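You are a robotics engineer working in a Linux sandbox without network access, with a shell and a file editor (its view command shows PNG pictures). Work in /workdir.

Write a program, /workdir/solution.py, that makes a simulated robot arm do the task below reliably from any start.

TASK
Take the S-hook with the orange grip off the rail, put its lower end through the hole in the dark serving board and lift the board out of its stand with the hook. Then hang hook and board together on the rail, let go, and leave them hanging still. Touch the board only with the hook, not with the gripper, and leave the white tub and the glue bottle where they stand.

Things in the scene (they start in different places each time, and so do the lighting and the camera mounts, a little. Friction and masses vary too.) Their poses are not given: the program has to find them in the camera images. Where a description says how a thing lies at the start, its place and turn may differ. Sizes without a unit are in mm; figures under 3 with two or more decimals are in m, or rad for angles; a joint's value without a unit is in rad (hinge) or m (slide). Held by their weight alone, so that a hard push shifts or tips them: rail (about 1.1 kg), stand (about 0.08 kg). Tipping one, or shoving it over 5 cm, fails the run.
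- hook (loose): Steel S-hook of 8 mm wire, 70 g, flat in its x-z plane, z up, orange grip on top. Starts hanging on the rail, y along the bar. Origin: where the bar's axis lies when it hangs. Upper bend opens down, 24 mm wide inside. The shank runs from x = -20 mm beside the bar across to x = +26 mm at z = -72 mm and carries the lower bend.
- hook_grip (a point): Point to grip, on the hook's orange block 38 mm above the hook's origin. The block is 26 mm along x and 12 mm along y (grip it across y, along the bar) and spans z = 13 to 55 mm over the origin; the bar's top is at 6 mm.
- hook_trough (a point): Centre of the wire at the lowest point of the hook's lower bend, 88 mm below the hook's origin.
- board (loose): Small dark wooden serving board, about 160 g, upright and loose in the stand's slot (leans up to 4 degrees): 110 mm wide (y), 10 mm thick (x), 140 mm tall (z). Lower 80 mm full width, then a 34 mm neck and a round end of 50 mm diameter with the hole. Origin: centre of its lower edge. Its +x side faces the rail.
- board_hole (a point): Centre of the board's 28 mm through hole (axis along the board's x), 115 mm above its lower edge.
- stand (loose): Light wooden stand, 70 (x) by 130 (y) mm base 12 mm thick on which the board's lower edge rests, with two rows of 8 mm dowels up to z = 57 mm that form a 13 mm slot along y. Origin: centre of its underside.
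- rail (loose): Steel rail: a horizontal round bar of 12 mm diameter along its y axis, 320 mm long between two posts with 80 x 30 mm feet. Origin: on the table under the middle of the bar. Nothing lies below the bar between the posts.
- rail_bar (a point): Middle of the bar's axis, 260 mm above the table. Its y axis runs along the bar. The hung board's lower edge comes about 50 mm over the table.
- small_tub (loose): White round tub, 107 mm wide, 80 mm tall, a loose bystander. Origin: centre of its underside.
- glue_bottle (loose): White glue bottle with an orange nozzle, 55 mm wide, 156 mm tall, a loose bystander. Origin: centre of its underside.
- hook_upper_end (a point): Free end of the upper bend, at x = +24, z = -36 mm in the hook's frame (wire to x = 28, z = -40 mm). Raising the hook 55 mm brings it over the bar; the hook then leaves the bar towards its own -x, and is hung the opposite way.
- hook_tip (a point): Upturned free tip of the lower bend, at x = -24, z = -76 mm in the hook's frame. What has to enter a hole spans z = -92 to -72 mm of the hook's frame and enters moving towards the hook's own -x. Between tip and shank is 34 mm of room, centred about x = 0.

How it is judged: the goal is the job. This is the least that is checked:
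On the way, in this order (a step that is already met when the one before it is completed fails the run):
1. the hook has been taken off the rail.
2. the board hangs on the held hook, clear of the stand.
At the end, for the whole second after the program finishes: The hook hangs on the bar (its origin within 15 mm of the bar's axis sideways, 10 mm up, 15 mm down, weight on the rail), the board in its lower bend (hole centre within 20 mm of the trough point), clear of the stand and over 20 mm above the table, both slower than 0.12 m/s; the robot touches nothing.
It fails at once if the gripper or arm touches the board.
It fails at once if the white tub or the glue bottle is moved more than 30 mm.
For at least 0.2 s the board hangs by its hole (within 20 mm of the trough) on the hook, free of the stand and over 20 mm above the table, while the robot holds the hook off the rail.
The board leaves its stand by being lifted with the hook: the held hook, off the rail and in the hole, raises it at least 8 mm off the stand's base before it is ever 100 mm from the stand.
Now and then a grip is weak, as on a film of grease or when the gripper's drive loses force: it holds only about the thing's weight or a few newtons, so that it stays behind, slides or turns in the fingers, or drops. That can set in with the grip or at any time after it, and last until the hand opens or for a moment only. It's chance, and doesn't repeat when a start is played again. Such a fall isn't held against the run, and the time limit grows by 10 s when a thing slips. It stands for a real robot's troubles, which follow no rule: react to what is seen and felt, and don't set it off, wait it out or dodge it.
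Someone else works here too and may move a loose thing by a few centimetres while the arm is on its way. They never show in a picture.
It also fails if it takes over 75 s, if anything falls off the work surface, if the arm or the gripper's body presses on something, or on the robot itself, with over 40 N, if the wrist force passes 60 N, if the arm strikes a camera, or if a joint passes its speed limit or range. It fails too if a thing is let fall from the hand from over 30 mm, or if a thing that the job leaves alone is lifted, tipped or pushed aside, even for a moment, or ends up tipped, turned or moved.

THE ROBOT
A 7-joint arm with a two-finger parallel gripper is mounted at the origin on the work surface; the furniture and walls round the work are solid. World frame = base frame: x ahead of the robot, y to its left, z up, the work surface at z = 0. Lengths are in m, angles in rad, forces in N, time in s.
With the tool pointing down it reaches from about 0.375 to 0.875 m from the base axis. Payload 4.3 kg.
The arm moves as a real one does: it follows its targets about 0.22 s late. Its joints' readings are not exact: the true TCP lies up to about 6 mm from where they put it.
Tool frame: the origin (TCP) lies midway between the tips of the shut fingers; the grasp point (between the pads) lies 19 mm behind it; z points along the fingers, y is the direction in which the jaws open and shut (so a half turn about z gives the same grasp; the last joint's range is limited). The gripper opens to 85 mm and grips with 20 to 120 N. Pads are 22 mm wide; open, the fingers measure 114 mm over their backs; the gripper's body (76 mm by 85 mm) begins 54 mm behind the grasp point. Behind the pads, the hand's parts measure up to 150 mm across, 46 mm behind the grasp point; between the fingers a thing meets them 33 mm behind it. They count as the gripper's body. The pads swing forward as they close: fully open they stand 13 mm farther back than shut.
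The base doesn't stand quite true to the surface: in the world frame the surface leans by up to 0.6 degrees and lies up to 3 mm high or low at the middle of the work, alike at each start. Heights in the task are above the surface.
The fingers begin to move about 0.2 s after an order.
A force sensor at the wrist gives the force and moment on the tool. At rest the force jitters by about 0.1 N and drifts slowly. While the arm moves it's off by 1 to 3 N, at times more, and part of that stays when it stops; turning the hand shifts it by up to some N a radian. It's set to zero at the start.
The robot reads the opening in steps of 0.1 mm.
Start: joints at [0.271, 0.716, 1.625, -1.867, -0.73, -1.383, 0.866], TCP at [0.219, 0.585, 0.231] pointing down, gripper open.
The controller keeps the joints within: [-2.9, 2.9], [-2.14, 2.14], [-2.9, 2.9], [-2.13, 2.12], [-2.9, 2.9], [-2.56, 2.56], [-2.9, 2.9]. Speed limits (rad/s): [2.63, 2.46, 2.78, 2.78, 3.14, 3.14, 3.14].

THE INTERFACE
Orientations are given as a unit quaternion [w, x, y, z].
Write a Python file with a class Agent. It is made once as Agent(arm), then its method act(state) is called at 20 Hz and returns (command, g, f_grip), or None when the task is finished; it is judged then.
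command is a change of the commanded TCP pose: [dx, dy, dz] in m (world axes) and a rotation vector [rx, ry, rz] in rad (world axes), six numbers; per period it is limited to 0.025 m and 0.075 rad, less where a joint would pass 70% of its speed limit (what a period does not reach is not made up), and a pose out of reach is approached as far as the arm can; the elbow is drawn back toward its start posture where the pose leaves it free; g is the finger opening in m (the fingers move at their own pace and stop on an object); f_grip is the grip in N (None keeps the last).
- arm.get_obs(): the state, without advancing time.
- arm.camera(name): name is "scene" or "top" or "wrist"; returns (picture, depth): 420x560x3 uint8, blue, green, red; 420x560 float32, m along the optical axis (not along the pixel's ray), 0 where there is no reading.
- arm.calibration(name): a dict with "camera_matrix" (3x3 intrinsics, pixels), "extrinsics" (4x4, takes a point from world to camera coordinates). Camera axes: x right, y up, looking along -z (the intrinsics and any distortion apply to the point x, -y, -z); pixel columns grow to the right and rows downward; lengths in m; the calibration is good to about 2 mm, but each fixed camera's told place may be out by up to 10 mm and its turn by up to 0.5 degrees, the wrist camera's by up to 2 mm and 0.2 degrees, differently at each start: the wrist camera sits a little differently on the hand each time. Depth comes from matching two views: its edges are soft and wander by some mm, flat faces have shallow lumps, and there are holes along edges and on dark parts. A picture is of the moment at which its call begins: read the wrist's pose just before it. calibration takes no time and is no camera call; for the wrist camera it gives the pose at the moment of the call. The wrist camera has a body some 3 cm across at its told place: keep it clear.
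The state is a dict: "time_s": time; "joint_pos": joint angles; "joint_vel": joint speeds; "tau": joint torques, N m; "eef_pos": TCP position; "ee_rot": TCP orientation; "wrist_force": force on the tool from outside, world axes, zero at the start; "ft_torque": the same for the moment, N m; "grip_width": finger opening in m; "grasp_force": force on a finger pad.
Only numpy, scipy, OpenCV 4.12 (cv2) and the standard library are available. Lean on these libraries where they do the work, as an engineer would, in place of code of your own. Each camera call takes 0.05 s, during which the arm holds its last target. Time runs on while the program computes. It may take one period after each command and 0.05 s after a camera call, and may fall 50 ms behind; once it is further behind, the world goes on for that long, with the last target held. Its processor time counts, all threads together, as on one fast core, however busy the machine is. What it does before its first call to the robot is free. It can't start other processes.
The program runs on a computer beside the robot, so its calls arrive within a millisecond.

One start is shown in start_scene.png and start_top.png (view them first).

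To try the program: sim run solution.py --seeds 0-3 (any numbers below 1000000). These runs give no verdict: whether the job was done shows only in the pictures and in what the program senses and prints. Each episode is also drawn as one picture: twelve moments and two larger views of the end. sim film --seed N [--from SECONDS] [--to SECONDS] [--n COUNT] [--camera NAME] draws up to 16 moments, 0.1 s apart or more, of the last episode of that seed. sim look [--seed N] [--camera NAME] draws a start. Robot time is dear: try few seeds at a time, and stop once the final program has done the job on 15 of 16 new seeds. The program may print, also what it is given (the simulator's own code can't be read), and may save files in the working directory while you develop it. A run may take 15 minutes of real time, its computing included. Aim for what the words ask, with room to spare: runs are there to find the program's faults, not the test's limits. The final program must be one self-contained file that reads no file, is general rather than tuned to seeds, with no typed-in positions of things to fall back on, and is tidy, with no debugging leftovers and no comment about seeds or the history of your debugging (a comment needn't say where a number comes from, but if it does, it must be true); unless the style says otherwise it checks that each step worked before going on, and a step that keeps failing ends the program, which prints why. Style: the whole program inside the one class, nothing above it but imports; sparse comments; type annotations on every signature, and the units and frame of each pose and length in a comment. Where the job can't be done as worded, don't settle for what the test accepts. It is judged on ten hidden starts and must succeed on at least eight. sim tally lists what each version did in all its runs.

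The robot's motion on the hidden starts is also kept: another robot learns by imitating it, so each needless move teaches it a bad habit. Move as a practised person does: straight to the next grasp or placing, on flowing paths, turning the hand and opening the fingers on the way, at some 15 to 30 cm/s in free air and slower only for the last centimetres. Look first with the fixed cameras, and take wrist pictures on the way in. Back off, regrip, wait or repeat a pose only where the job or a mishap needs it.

View /workdir/start_scene.png

View /workdir/start_top.png

```bash
cd /workdir; ls -la; sim --help; which python python3; python3 -c "import cv2, scipy, numpy; print(cv2.__version__, scipy.__version__, numpy.__version__)"; nproc
```

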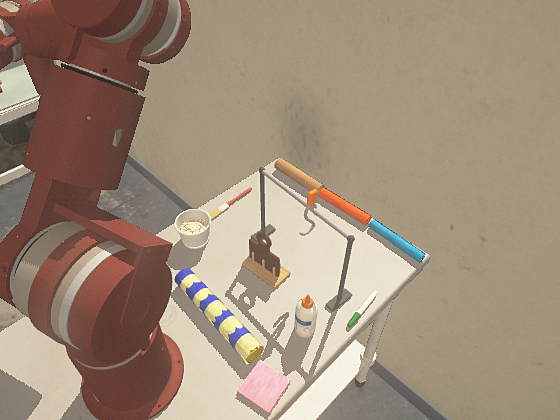

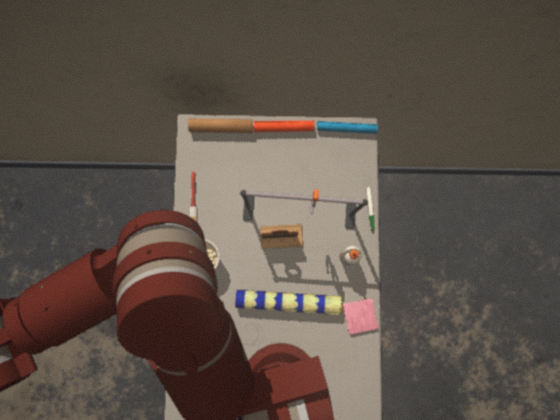

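```text
total 748
drwxr-xr-x  3 agent agent   4096 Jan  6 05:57 .
drwxr-xr-x 23 root  root    4096 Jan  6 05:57 ..
drwxr-xr-x  2 agent agent   4096 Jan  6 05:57 pics
-rw-r--r--  1 agent agent 376924 Jan  1  1970 start_scene.png
-rw-r--r--  1 agent agent 370466 Jan  1  1970 start_top.png
usage: sim [-h] {run,look,film,tally} ...

positional arguments:
  {run,look,film,tally}

options:
  -h, --help            show this help message and exit
/bin/python
/bin/python3
4.12.0 1.16.1 2.3.5
4
```

```bash
cd /workdir; sim run --help; sim look --help; sim film --help; sim tally --help; ls pics; python3 -c "import matplotlib" 
```

```text
usage: sim run [-h] [--seeds SEEDS] [--film] program

positional arguments:
  program

options:
  -h, --help     show this help message and exit
  --seeds SEEDS
  --film
usage: sim look [-h] [--seed SEED] [--camera CAMERA]

options:
  -h, --help       show this help message and exit
  --seed SEED
  --camera CAMERA
usage: sim film [-h] [--seed SEED] [--from START] [--to STOP] [--n N]
                [--camera CAMERA]

options:
  -h, --help       show this help message and exit
  --seed SEED
  --from START
  --to STOP
  --n N
  --camera CAMERA
usage: sim tally [-h] [program]

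positional arguments:
  program

options:
  -h, --help  show this help message and exit
Traceback (most recent call last):
  File "<string>", line 1, in <module>
    import matplotlib
ModuleNotFoundError: No module named 'matplotlib'
```

```bash
cd /workdir; mkdir -p data; cat > probe.py <<'E'
import numpy as np, pickle, time, os
class Agent:
    def __init__(self, arm):
        self.arm=arm
    def act(self, s):
        d={'state':s}
        for n in ('scene','top','wrist'):
            c=self.arm.calibration(n); im,dep=self.arm.camera(n)
            d[n]=(im,dep,c)
        k=len([f for f in os.listdir('/workdir/data') if f.startswith('p')])
        pickle.dump(d,open(f'/workdir/data/p{k}.pkl','wb'))
        if k==0:
            print(s)
        for n in ('scene','top','wrist'): print(n,d[n][2])
        return None
E
sim run probe.py --seeds 0-5; ls data pics
```

```text
seed 0: ran (1.45 s)
  peaks (forces smoothed over 0.04 s; joint_speed as a share of its limit): {'wrist_N': 0.04, 'joint_speed': 0.0}
  printed:
    {'time_s': 0.0, 'joint_pos': array([ 0.270588  ,  0.71621794,  1.62433123, -1.86707506, -0.72986181,
           -1.38332349,  0.86591851]), 'joint_vel': array([-0.00292716, -0.00130324, -0.00227711, -0.00036356,  0.0015589 ,
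            0.0042697 ,  0.00055284]), 'tau': array([ 2.05157710e-01, -8.83533421e+01,  2.09847200e+01,  2.35131744e+01,
           -1.64133004e+00, -3.44086744e-02,  8.31995583e-03]), 'eef_pos': array([0.21942547, 0.58498553, 0.23091243]), 'ee_rot': array([ 9.02306569e-05,  8.21936460e-01,  5.69579061e-01, -3.75663167e-04]), 'wrist_force': array([0., 0., 0.]), 'ft_torque': array([-0.00326688, -0.00211314, -0.00491391]), 'grasp_force': 0.0, 'grip_width': 0.08536500000000001}
    scene {'camera_matrix': array([[444.27867   ,   0.        , 278.47719149],
           [  0.        , 444.27867   , 208.60593159],
           [  0.        ,   0.        ,   1.        ]]), 'extrinsics': array([[ 0.68199212, -0.7308769 , -0.0265651 , -0.33082255],
           [ 0.53223929,  0.47107297,  0.70342846, -0.38097398],
           [-0.50160551, -0.49387166,  0.71026945, -1.06331168],
           [ 0.        ,  0.        ,  0.        ,  1.        ]])}
    top {'camera_matrix': array([[503.29662167,   0.        , 283.15600311],
           [  0.        , 503.29662167, 209.04263536],
           [  0.        ,   0.        ,   1.        ]]), 'extrinsics': array([[-2.13980221e-04, -9.99993234e-01, -3.67239466e-03,
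             1.87402039e-02],
           [ 9.87507001e-01, -7.89983120e-04,  1.57573154e-01,
            -5.32221191e-01],
           [-1.57574989e-01, -3.59279790e-03,  9.87500488e-01,
            -1.50567455e+00],
           [ 0.00000000e+00,  0.00000000e+00,  0.00000000e+00,
             1.00000000e+00]])}
    wrist {'camera_matrix': array([[448.91284442,   0.        , 278.55929188],
           [  0.        , 448.91284442, 208.2417748 ],
           [  0.        ,   0.        ,   1.        ]]), 'extrinsics': array([[ 9.36095098e-01, -3.51747007e-01, -1.00907949e-04,
            -3.82300623e-03],
           [ 3.38784544e-01,  9.01675523e-01, -2.68712270e-01,
            -5.68743712e-01],
           [ 9.46097227e-02,  2.51506052e-01,  9.63220487e-01,
            -5.45612879e-01],
           [ 0.00000000e+00,  0.00000000e+00,  0.00000000e+00,
             1.00000000e+00]])}
seed 1: ran (1.45 s)
  peaks (forces smoothed over 0.04 s; joint_speed as a share of its limit): {'wrist_N': 0.04, 'joint_speed': 0.0}
  printed:
    scene {'camera_matrix': array([[444.27867   ,   0.        , 278.47719149],
           [  0.        , 444.27867   , 208.60593159],
           [  0.        ,   0.        ,   1.        ]]), 'extrinsics': array([[ 0.69100516, -0.72284348, -0.00302991, -0.34727185],
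           [ 0.5096254 ,  0.48419727,  0.71122075, -0.40147458],
           [-0.5126342 , -0.49300133,  0.70296221, -1.03706487],
           [ 0.        ,  0.        ,  0.        ,  1.        ]])}
    top {'camera_matrix': array([[503.29662167,   0.        , 283.15600311],
           [  0.        , 503.29662167, 209.04263536],
           [  0.        ,   0.        ,   1.        ]]), 'extrinsics': array([[-0.01900673, -0.99980884, -0.00458517,  0.01631964],
           [ 0.99065306, -0.01945185,  0.13501162, -0.4915094 ],
           [-0.135075  , -0.00197619,  0.99083341, -1.51045449],
           [ 0.        ,  0.        ,  0.        ,  1.        ]])}
    wrist {'camera_matrix': array([[448.91284442,   0.        , 278.55929188],
           [  0.        , 448.91284442, 208.2417748 ],
           [  0.        ,   0.        ,   1.        ]]), 'extrinsics': array([[ 9.36095098e-01, -3.51747007e-01, -1.00907949e-04,
            -3.82159509e-03],
           [ 3.38784544e-01,  9.01675523e-01, -2.68712270e-01,
            -5.68744084e-01],
           [ 9.46097227e-02,  2.51506052e-01,  9.63220487e-01,
            -5.45612001e-01],
           [ 0.00000000e+00,  0.00000000e+00,  0.00000000e+00,
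             1.00000000e+00]])}
seed 2: ran (1.45 s)
  peaks (forces smoothed over 0.04 s; joint_speed as a share of its limit): {'wrist_N': 0.04, 'joint_speed': 0.0}
  printed:
    scene {'camera_matrix': array([[444.27867   ,   0.        , 278.47719149],
           [  0.        , 444.27867   , 208.60593159],
           [  0.        ,   0.        ,   1.        ]]), 'extrinsics': array([[ 6.95041561e-01, -7.18969380e-01,  5.08685810e-04,
            -3.43685814e-01],
           [ 5.10103238e-01,  4.93624988e-01,  7.04364294e-01,
            -3.72620919e-01],
           [-5.06667459e-01, -4.89302976e-01,  7.09838491e-01,
            -1.06559910e+00],
           [ 0.00000000e+00,  0.00000000e+00,  0.00000000e+00,
             1.00000000e+00]])}
    top {'camera_matrix': array([[503.29662167,   0.        , 283.15600311],
           [  0.        , 503.29662167, 209.04263536],
           [  0.        ,   0.        ,   1.        ]]), 'extrinsics': array([[-0.02970602, -0.9994638 , -0.01377224,  0.02424396],
           [ 0.98732633, -0.03148866,  0.15554801, -0.5177761 ],
           [-0.15589828, -0.00897698,  0.98773232, -1.53420798],
           [ 0.        ,  0.        ,  0.        ,  1.        ]])}
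    wrist {'camera_matrix': array([[448.91284442,   0.        , 278.55929188],
           [  0.        , 448.91284442, 208.2417748 ],
           [  0.        ,   0.        ,   1.        ]]), 'extrinsics': array([[ 9.36095098e-01, -3.51747007e-01, -1.00907949e-04,
            -3.81617240e-03],
           [ 3.38784544e-01,  9.01675523e-01, -2.68712270e-01,
            -5.68745636e-01],
           [ 9.46097227e-02,  2.51506052e-01,  9.63220487e-01,
            -5.45609413e-01],
           [ 0.00000000e+00,  0.00000000e+00,  0.00000000e+00,
             1.00000000e+00]])}
seed 3: ran (1.45 s)
  peaks (forces smoothed over 0.04 s; joint_speed as a share of its limit): {'wrist_N': 0.04, 'joint_speed': 0.0}
  printed:
    scene {'camera_matrix': array([[444.27867   ,   0.        , 278.47719149],
           [  0.        , 444.27867   , 208.60593159],
           [  0.        ,   0.        ,   1.        ]]), 'extrinsics': array([[ 0.72138887, -0.69217003,  0.02233281, -0.34655878],
           [ 0.4779195 ,  0.52091435,  0.70727731, -0.37824077],
           [-0.50118964, -0.49954869,  0.70658337, -1.05928454],
           [ 0.        ,  0.        ,  0.        ,  1.        ]])}
    top {'camera_matrix': array([[503.29662167,   0.        , 283.15600311],
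           [  0.        , 503.29662167, 209.04263536],
           [  0.        ,   0.        ,   1.        ]]), 'extrinsics': array([[-0.01221748, -0.99989924, -0.00722844,  0.00901927],
           [ 0.98982693, -0.01311857,  0.14167058, -0.51004899],
           [-0.14175113, -0.00542405,  0.98988747, -1.53361692],
           [ 0.        ,  0.        ,  0.        ,  1.        ]])}
    wrist {'camera_matrix': array([[448.91284442,   0.        , 278.55929188],
           [  0.        , 448.91284442, 208.2417748 ],
           [  0.        ,   0.        ,   1.        ]]), 'extrinsics': array([[ 9.36095098e-01, -3.51747007e-01, -1.00907949e-04,
            -3.82080030e-03],
           [ 3.38784544e-01,  9.01675523e-01, -2.68712270e-01,
            -5.68744510e-01],
           [ 9.46097227e-02,  2.51506052e-01,  9.63220487e-01,
            -5.45612734e-01],
           [ 0.00000000e+00,  0.00000000e+00,  0.00000000e+00,
             1.00000000e+00]])}
seed 4: ran (1.45 s)
  peaks (forces smoothed over 0.04 s; joint_speed as a share of its limit): {'wrist_N': 0.04, 'joint_speed': 0.0}
  printed:
    scene {'camera_matrix': array([[444.27867   ,   0.        , 278.47719149],
           [  0.        , 444.27867   , 208.60593159],
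           [  0.        ,   0.        ,   1.        ]]), 'extrinsics': array([[ 0.68988669, -0.72391316,  0.00246814, -0.34479335],
           [ 0.52406012,  0.50177374,  0.68817447, -0.3832235 ],
           [-0.49941701, -0.47346895,  0.72554104, -1.06698639],
           [ 0.        ,  0.        ,  0.        ,  1.        ]])}
    top {'camera_matrix': array([[503.29662167,   0.        , 283.15600311],
           [  0.        , 503.29662167, 209.04263536],
           [  0.        ,   0.        ,   1.        ]]), 'extrinsics': array([[-0.035281  , -0.99937375, -0.00271384,  0.01575053],
           [ 0.98661057, -0.03526283,  0.15923606, -0.53043709],
           [-0.15923204,  0.00294051,  0.98723681, -1.49244124],
           [ 0.        ,  0.        ,  0.        ,  1.        ]])}
    wrist {'camera_matrix': array([[448.91284442,   0.        , 278.55929188],
           [  0.        , 448.91284442, 208.2417748 ],
           [  0.        ,   0.        ,   1.        ]]), 'extrinsics': array([[ 9.36095098e-01, -3.51747007e-01, -1.00907949e-04,
            -3.82289333e-03],
           [ 3.38784544e-01,  9.01675523e-01, -2.68712270e-01,
            -5.68743604e-01],
           [ 9.46097227e-02,  2.51506052e-01,  9.63220487e-01,
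            -5.45612029e-01],
           [ 0.00000000e+00,  0.00000000e+00,  0.00000000e+00,
             1.00000000e+00]])}
seed 5: ran (1.45 s)
  peaks (forces smoothed over 0.04 s; joint_speed as a share of its limit): {'wrist_N': 0.04, 'joint_speed': 0.0}
  printed:
    scene {'camera_matrix': array([[444.27867   ,   0.        , 278.47719149],
           [  0.        , 444.27867   , 208.60593159],
           [  0.        ,   0.        ,   1.        ]]), 'extrinsics': array([[ 0.67641498, -0.7364686 , -0.00876221, -0.33648208],
           [ 0.51670005,  0.46602181,  0.71822332, -0.41907836],
           [-0.52486554, -0.49034445,  0.69575749, -1.02940872],
           [ 0.        ,  0.        ,  0.        ,  1.        ]])}
    top {'camera_matrix': array([[503.29662167,   0.        , 283.15600311],
           [  0.        , 503.29662167, 209.04263536],
           [  0.        ,   0.        ,   1.        ]]), 'extrinsics': array([[-2.23835735e-02, -9.99738387e-01, -4.70462696e-03,
             1.40500725e-02],
           [ 9.85968913e-01, -2.28534306e-02,  1.65357257e-01,
            -5.20761214e-01],
           [-1.65421514e-01, -9.37329608e-04,  9.86222512e-01,
            -1.52373034e+00],
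           [ 0.00000000e+00,  0.00000000e+00,  0.00000000e+00,
             1.00000000e+00]])}
    wrist {'camera_matrix': array([[448.91284442,   0.        , 278.55929188],
           [  0.        , 448.91284442, 208.2417748 ],
           [  0.        ,   0.        ,   1.        ]]), 'extrinsics': array([[ 9.36095098e-01, -3.51747007e-01, -1.00907949e-04,
            -3.81692681e-03],
           [ 3.38784544e-01,  9.01675523e-01, -2.68712270e-01,
            -5.68745489e-01],
           [ 9.46097227e-02,  2.51506052e-01,  9.63220487e-01,
            -5.45610151e-01],
           [ 0.00000000e+00,  0.00000000e+00,  0.00000000e+00,
             1.00000000e+00]])}
6 run
data:
p0.pkl
p1.pkl
p2.pkl
p3.pkl
p4.pkl
p5.pkl

pics:
```

```bash
cd /workdir; cat > v.py <<'E'
import pickle,cv2,numpy as np
def cloud(dep,c):
    K=c['camera_matrix'];T=np.linalg.inv(c['extrinsics'])
    v,u=np.mgrid[:dep.shape[0],:dep.shape[1]]
    p=np.stack([(u-K[0,2])/K[0,0]*dep,-(v-K[1,2])/K[1,1]*dep,-dep],-1)
    return p@T[:3,:3].T+T[:3,3]
def hmap(dep,c,lo=-0.02,hi=0.34):
    z=cloud(dep,c)[...,2]
    h=cv2.applyColorMap(np.clip((z-lo)/(hi-lo)*255,0,255).astype(np.uint8),cv2.COLORMAP_TURBO);h[dep==0]=0
    return h
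if __name__=='__main__':
  for n,(x0,x1,y0,y1) in (('top',(160,400,100,340)),('scene',(170,430,130,390))):
    rows=[];rows2=[]
    for k in range(6):
        d=pickle.load(open(f'data/p{k}.pkl','rb'));im,dep,c=d[n]
        rows.append(cv2.resize(im[y0:y1,x0:x1],(600,600),interpolation=cv2.INTER_CUBIC))
        rows2.append(cv2.resize(hmap(dep,c)[y0:y1,x0:x1],(600,600),interpolation=cv2.INTER_NEAREST))
    cv2.imwrite(f'pics/{n}.png',np.vstack([np.hstack(rows[:3]),np.hstack(rows[3:])]))
    cv2.imwrite(f'pics/{n}_d.png',np.vstack([np.hstack(rows2[:3]),np.hstack(rows2[3:])]))
  cv2.imwrite('pics/w.png',np.hstack([d['wrist'][0],hmap(*d['wrist'][1:])]))
E
python3 v.py
```

View /workdir/pics/top.png

View /workdir/pics/top_d.png

View /workdir/pics/scene.png

View /workdir/pics/scene_d.png

View /workdir/pics/w.png

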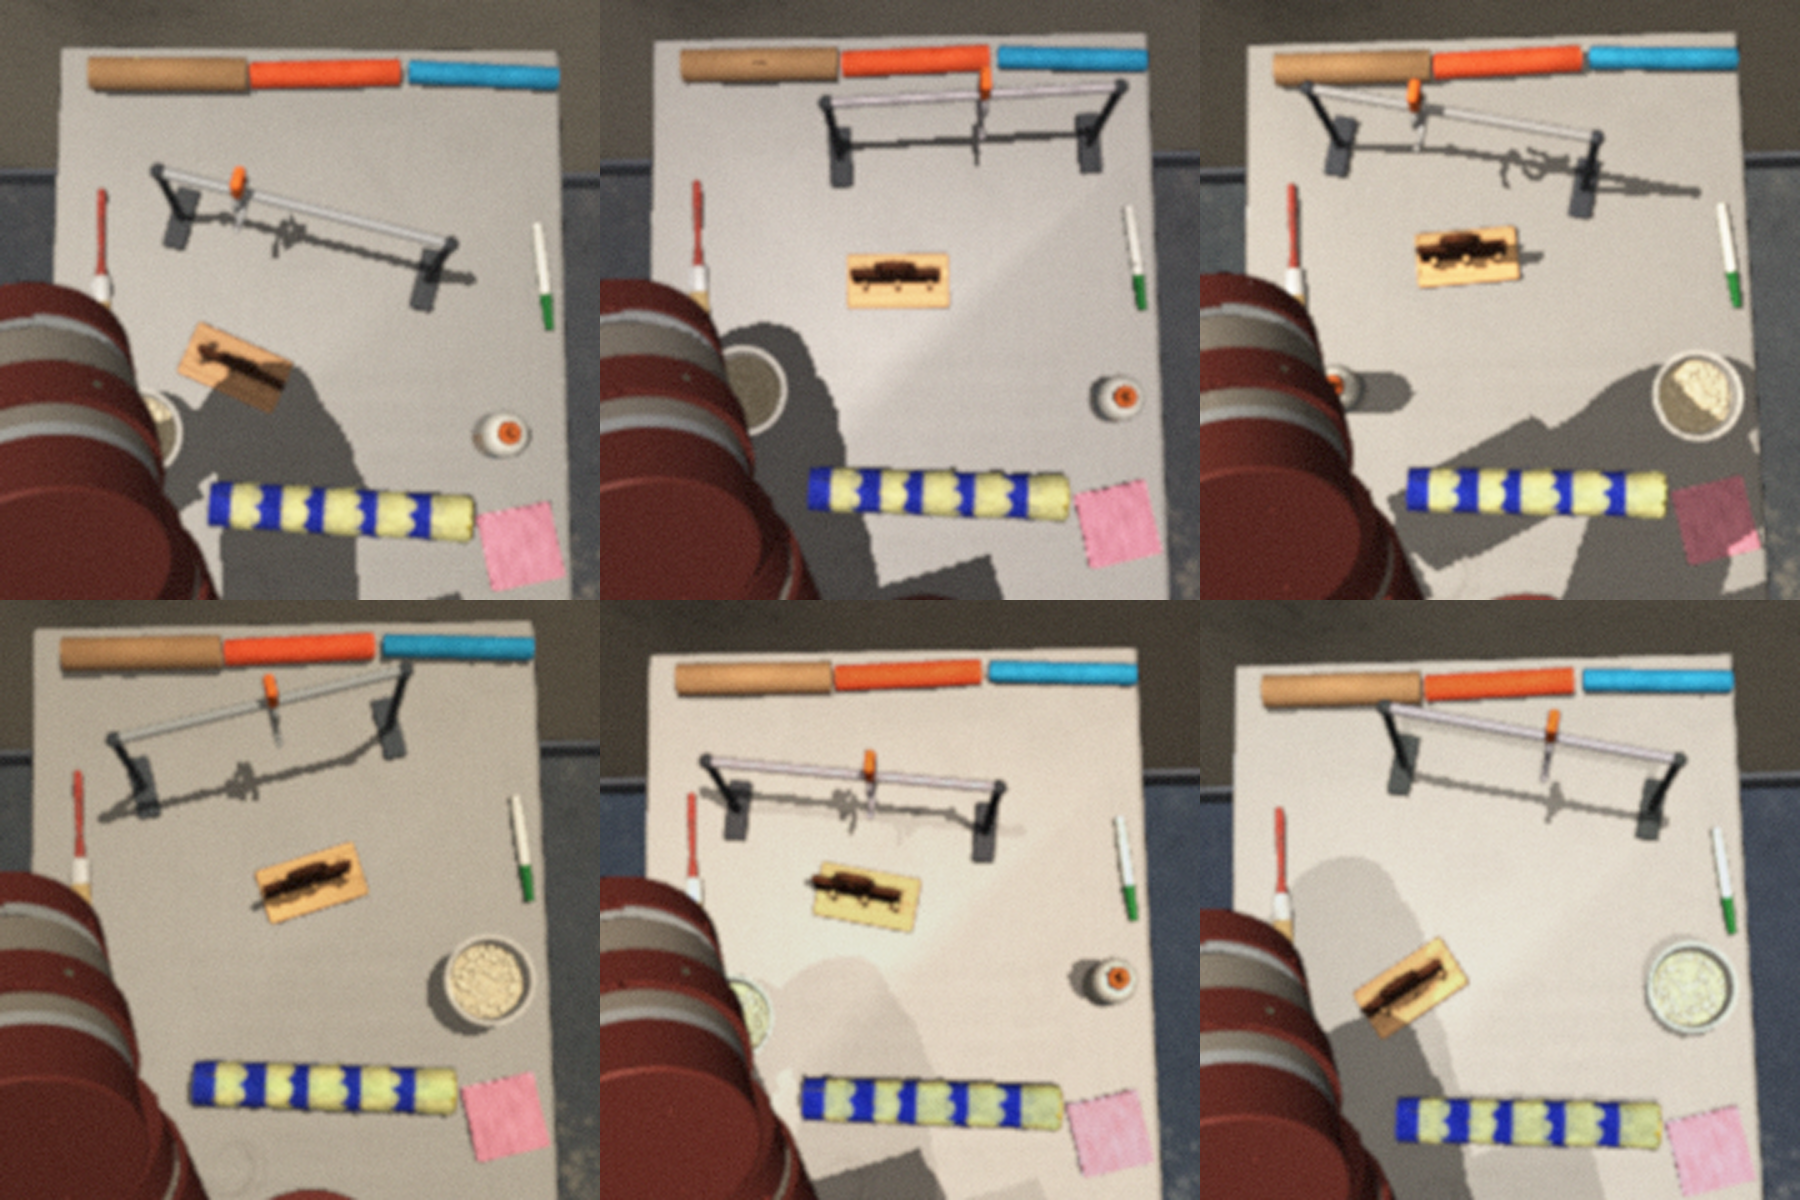

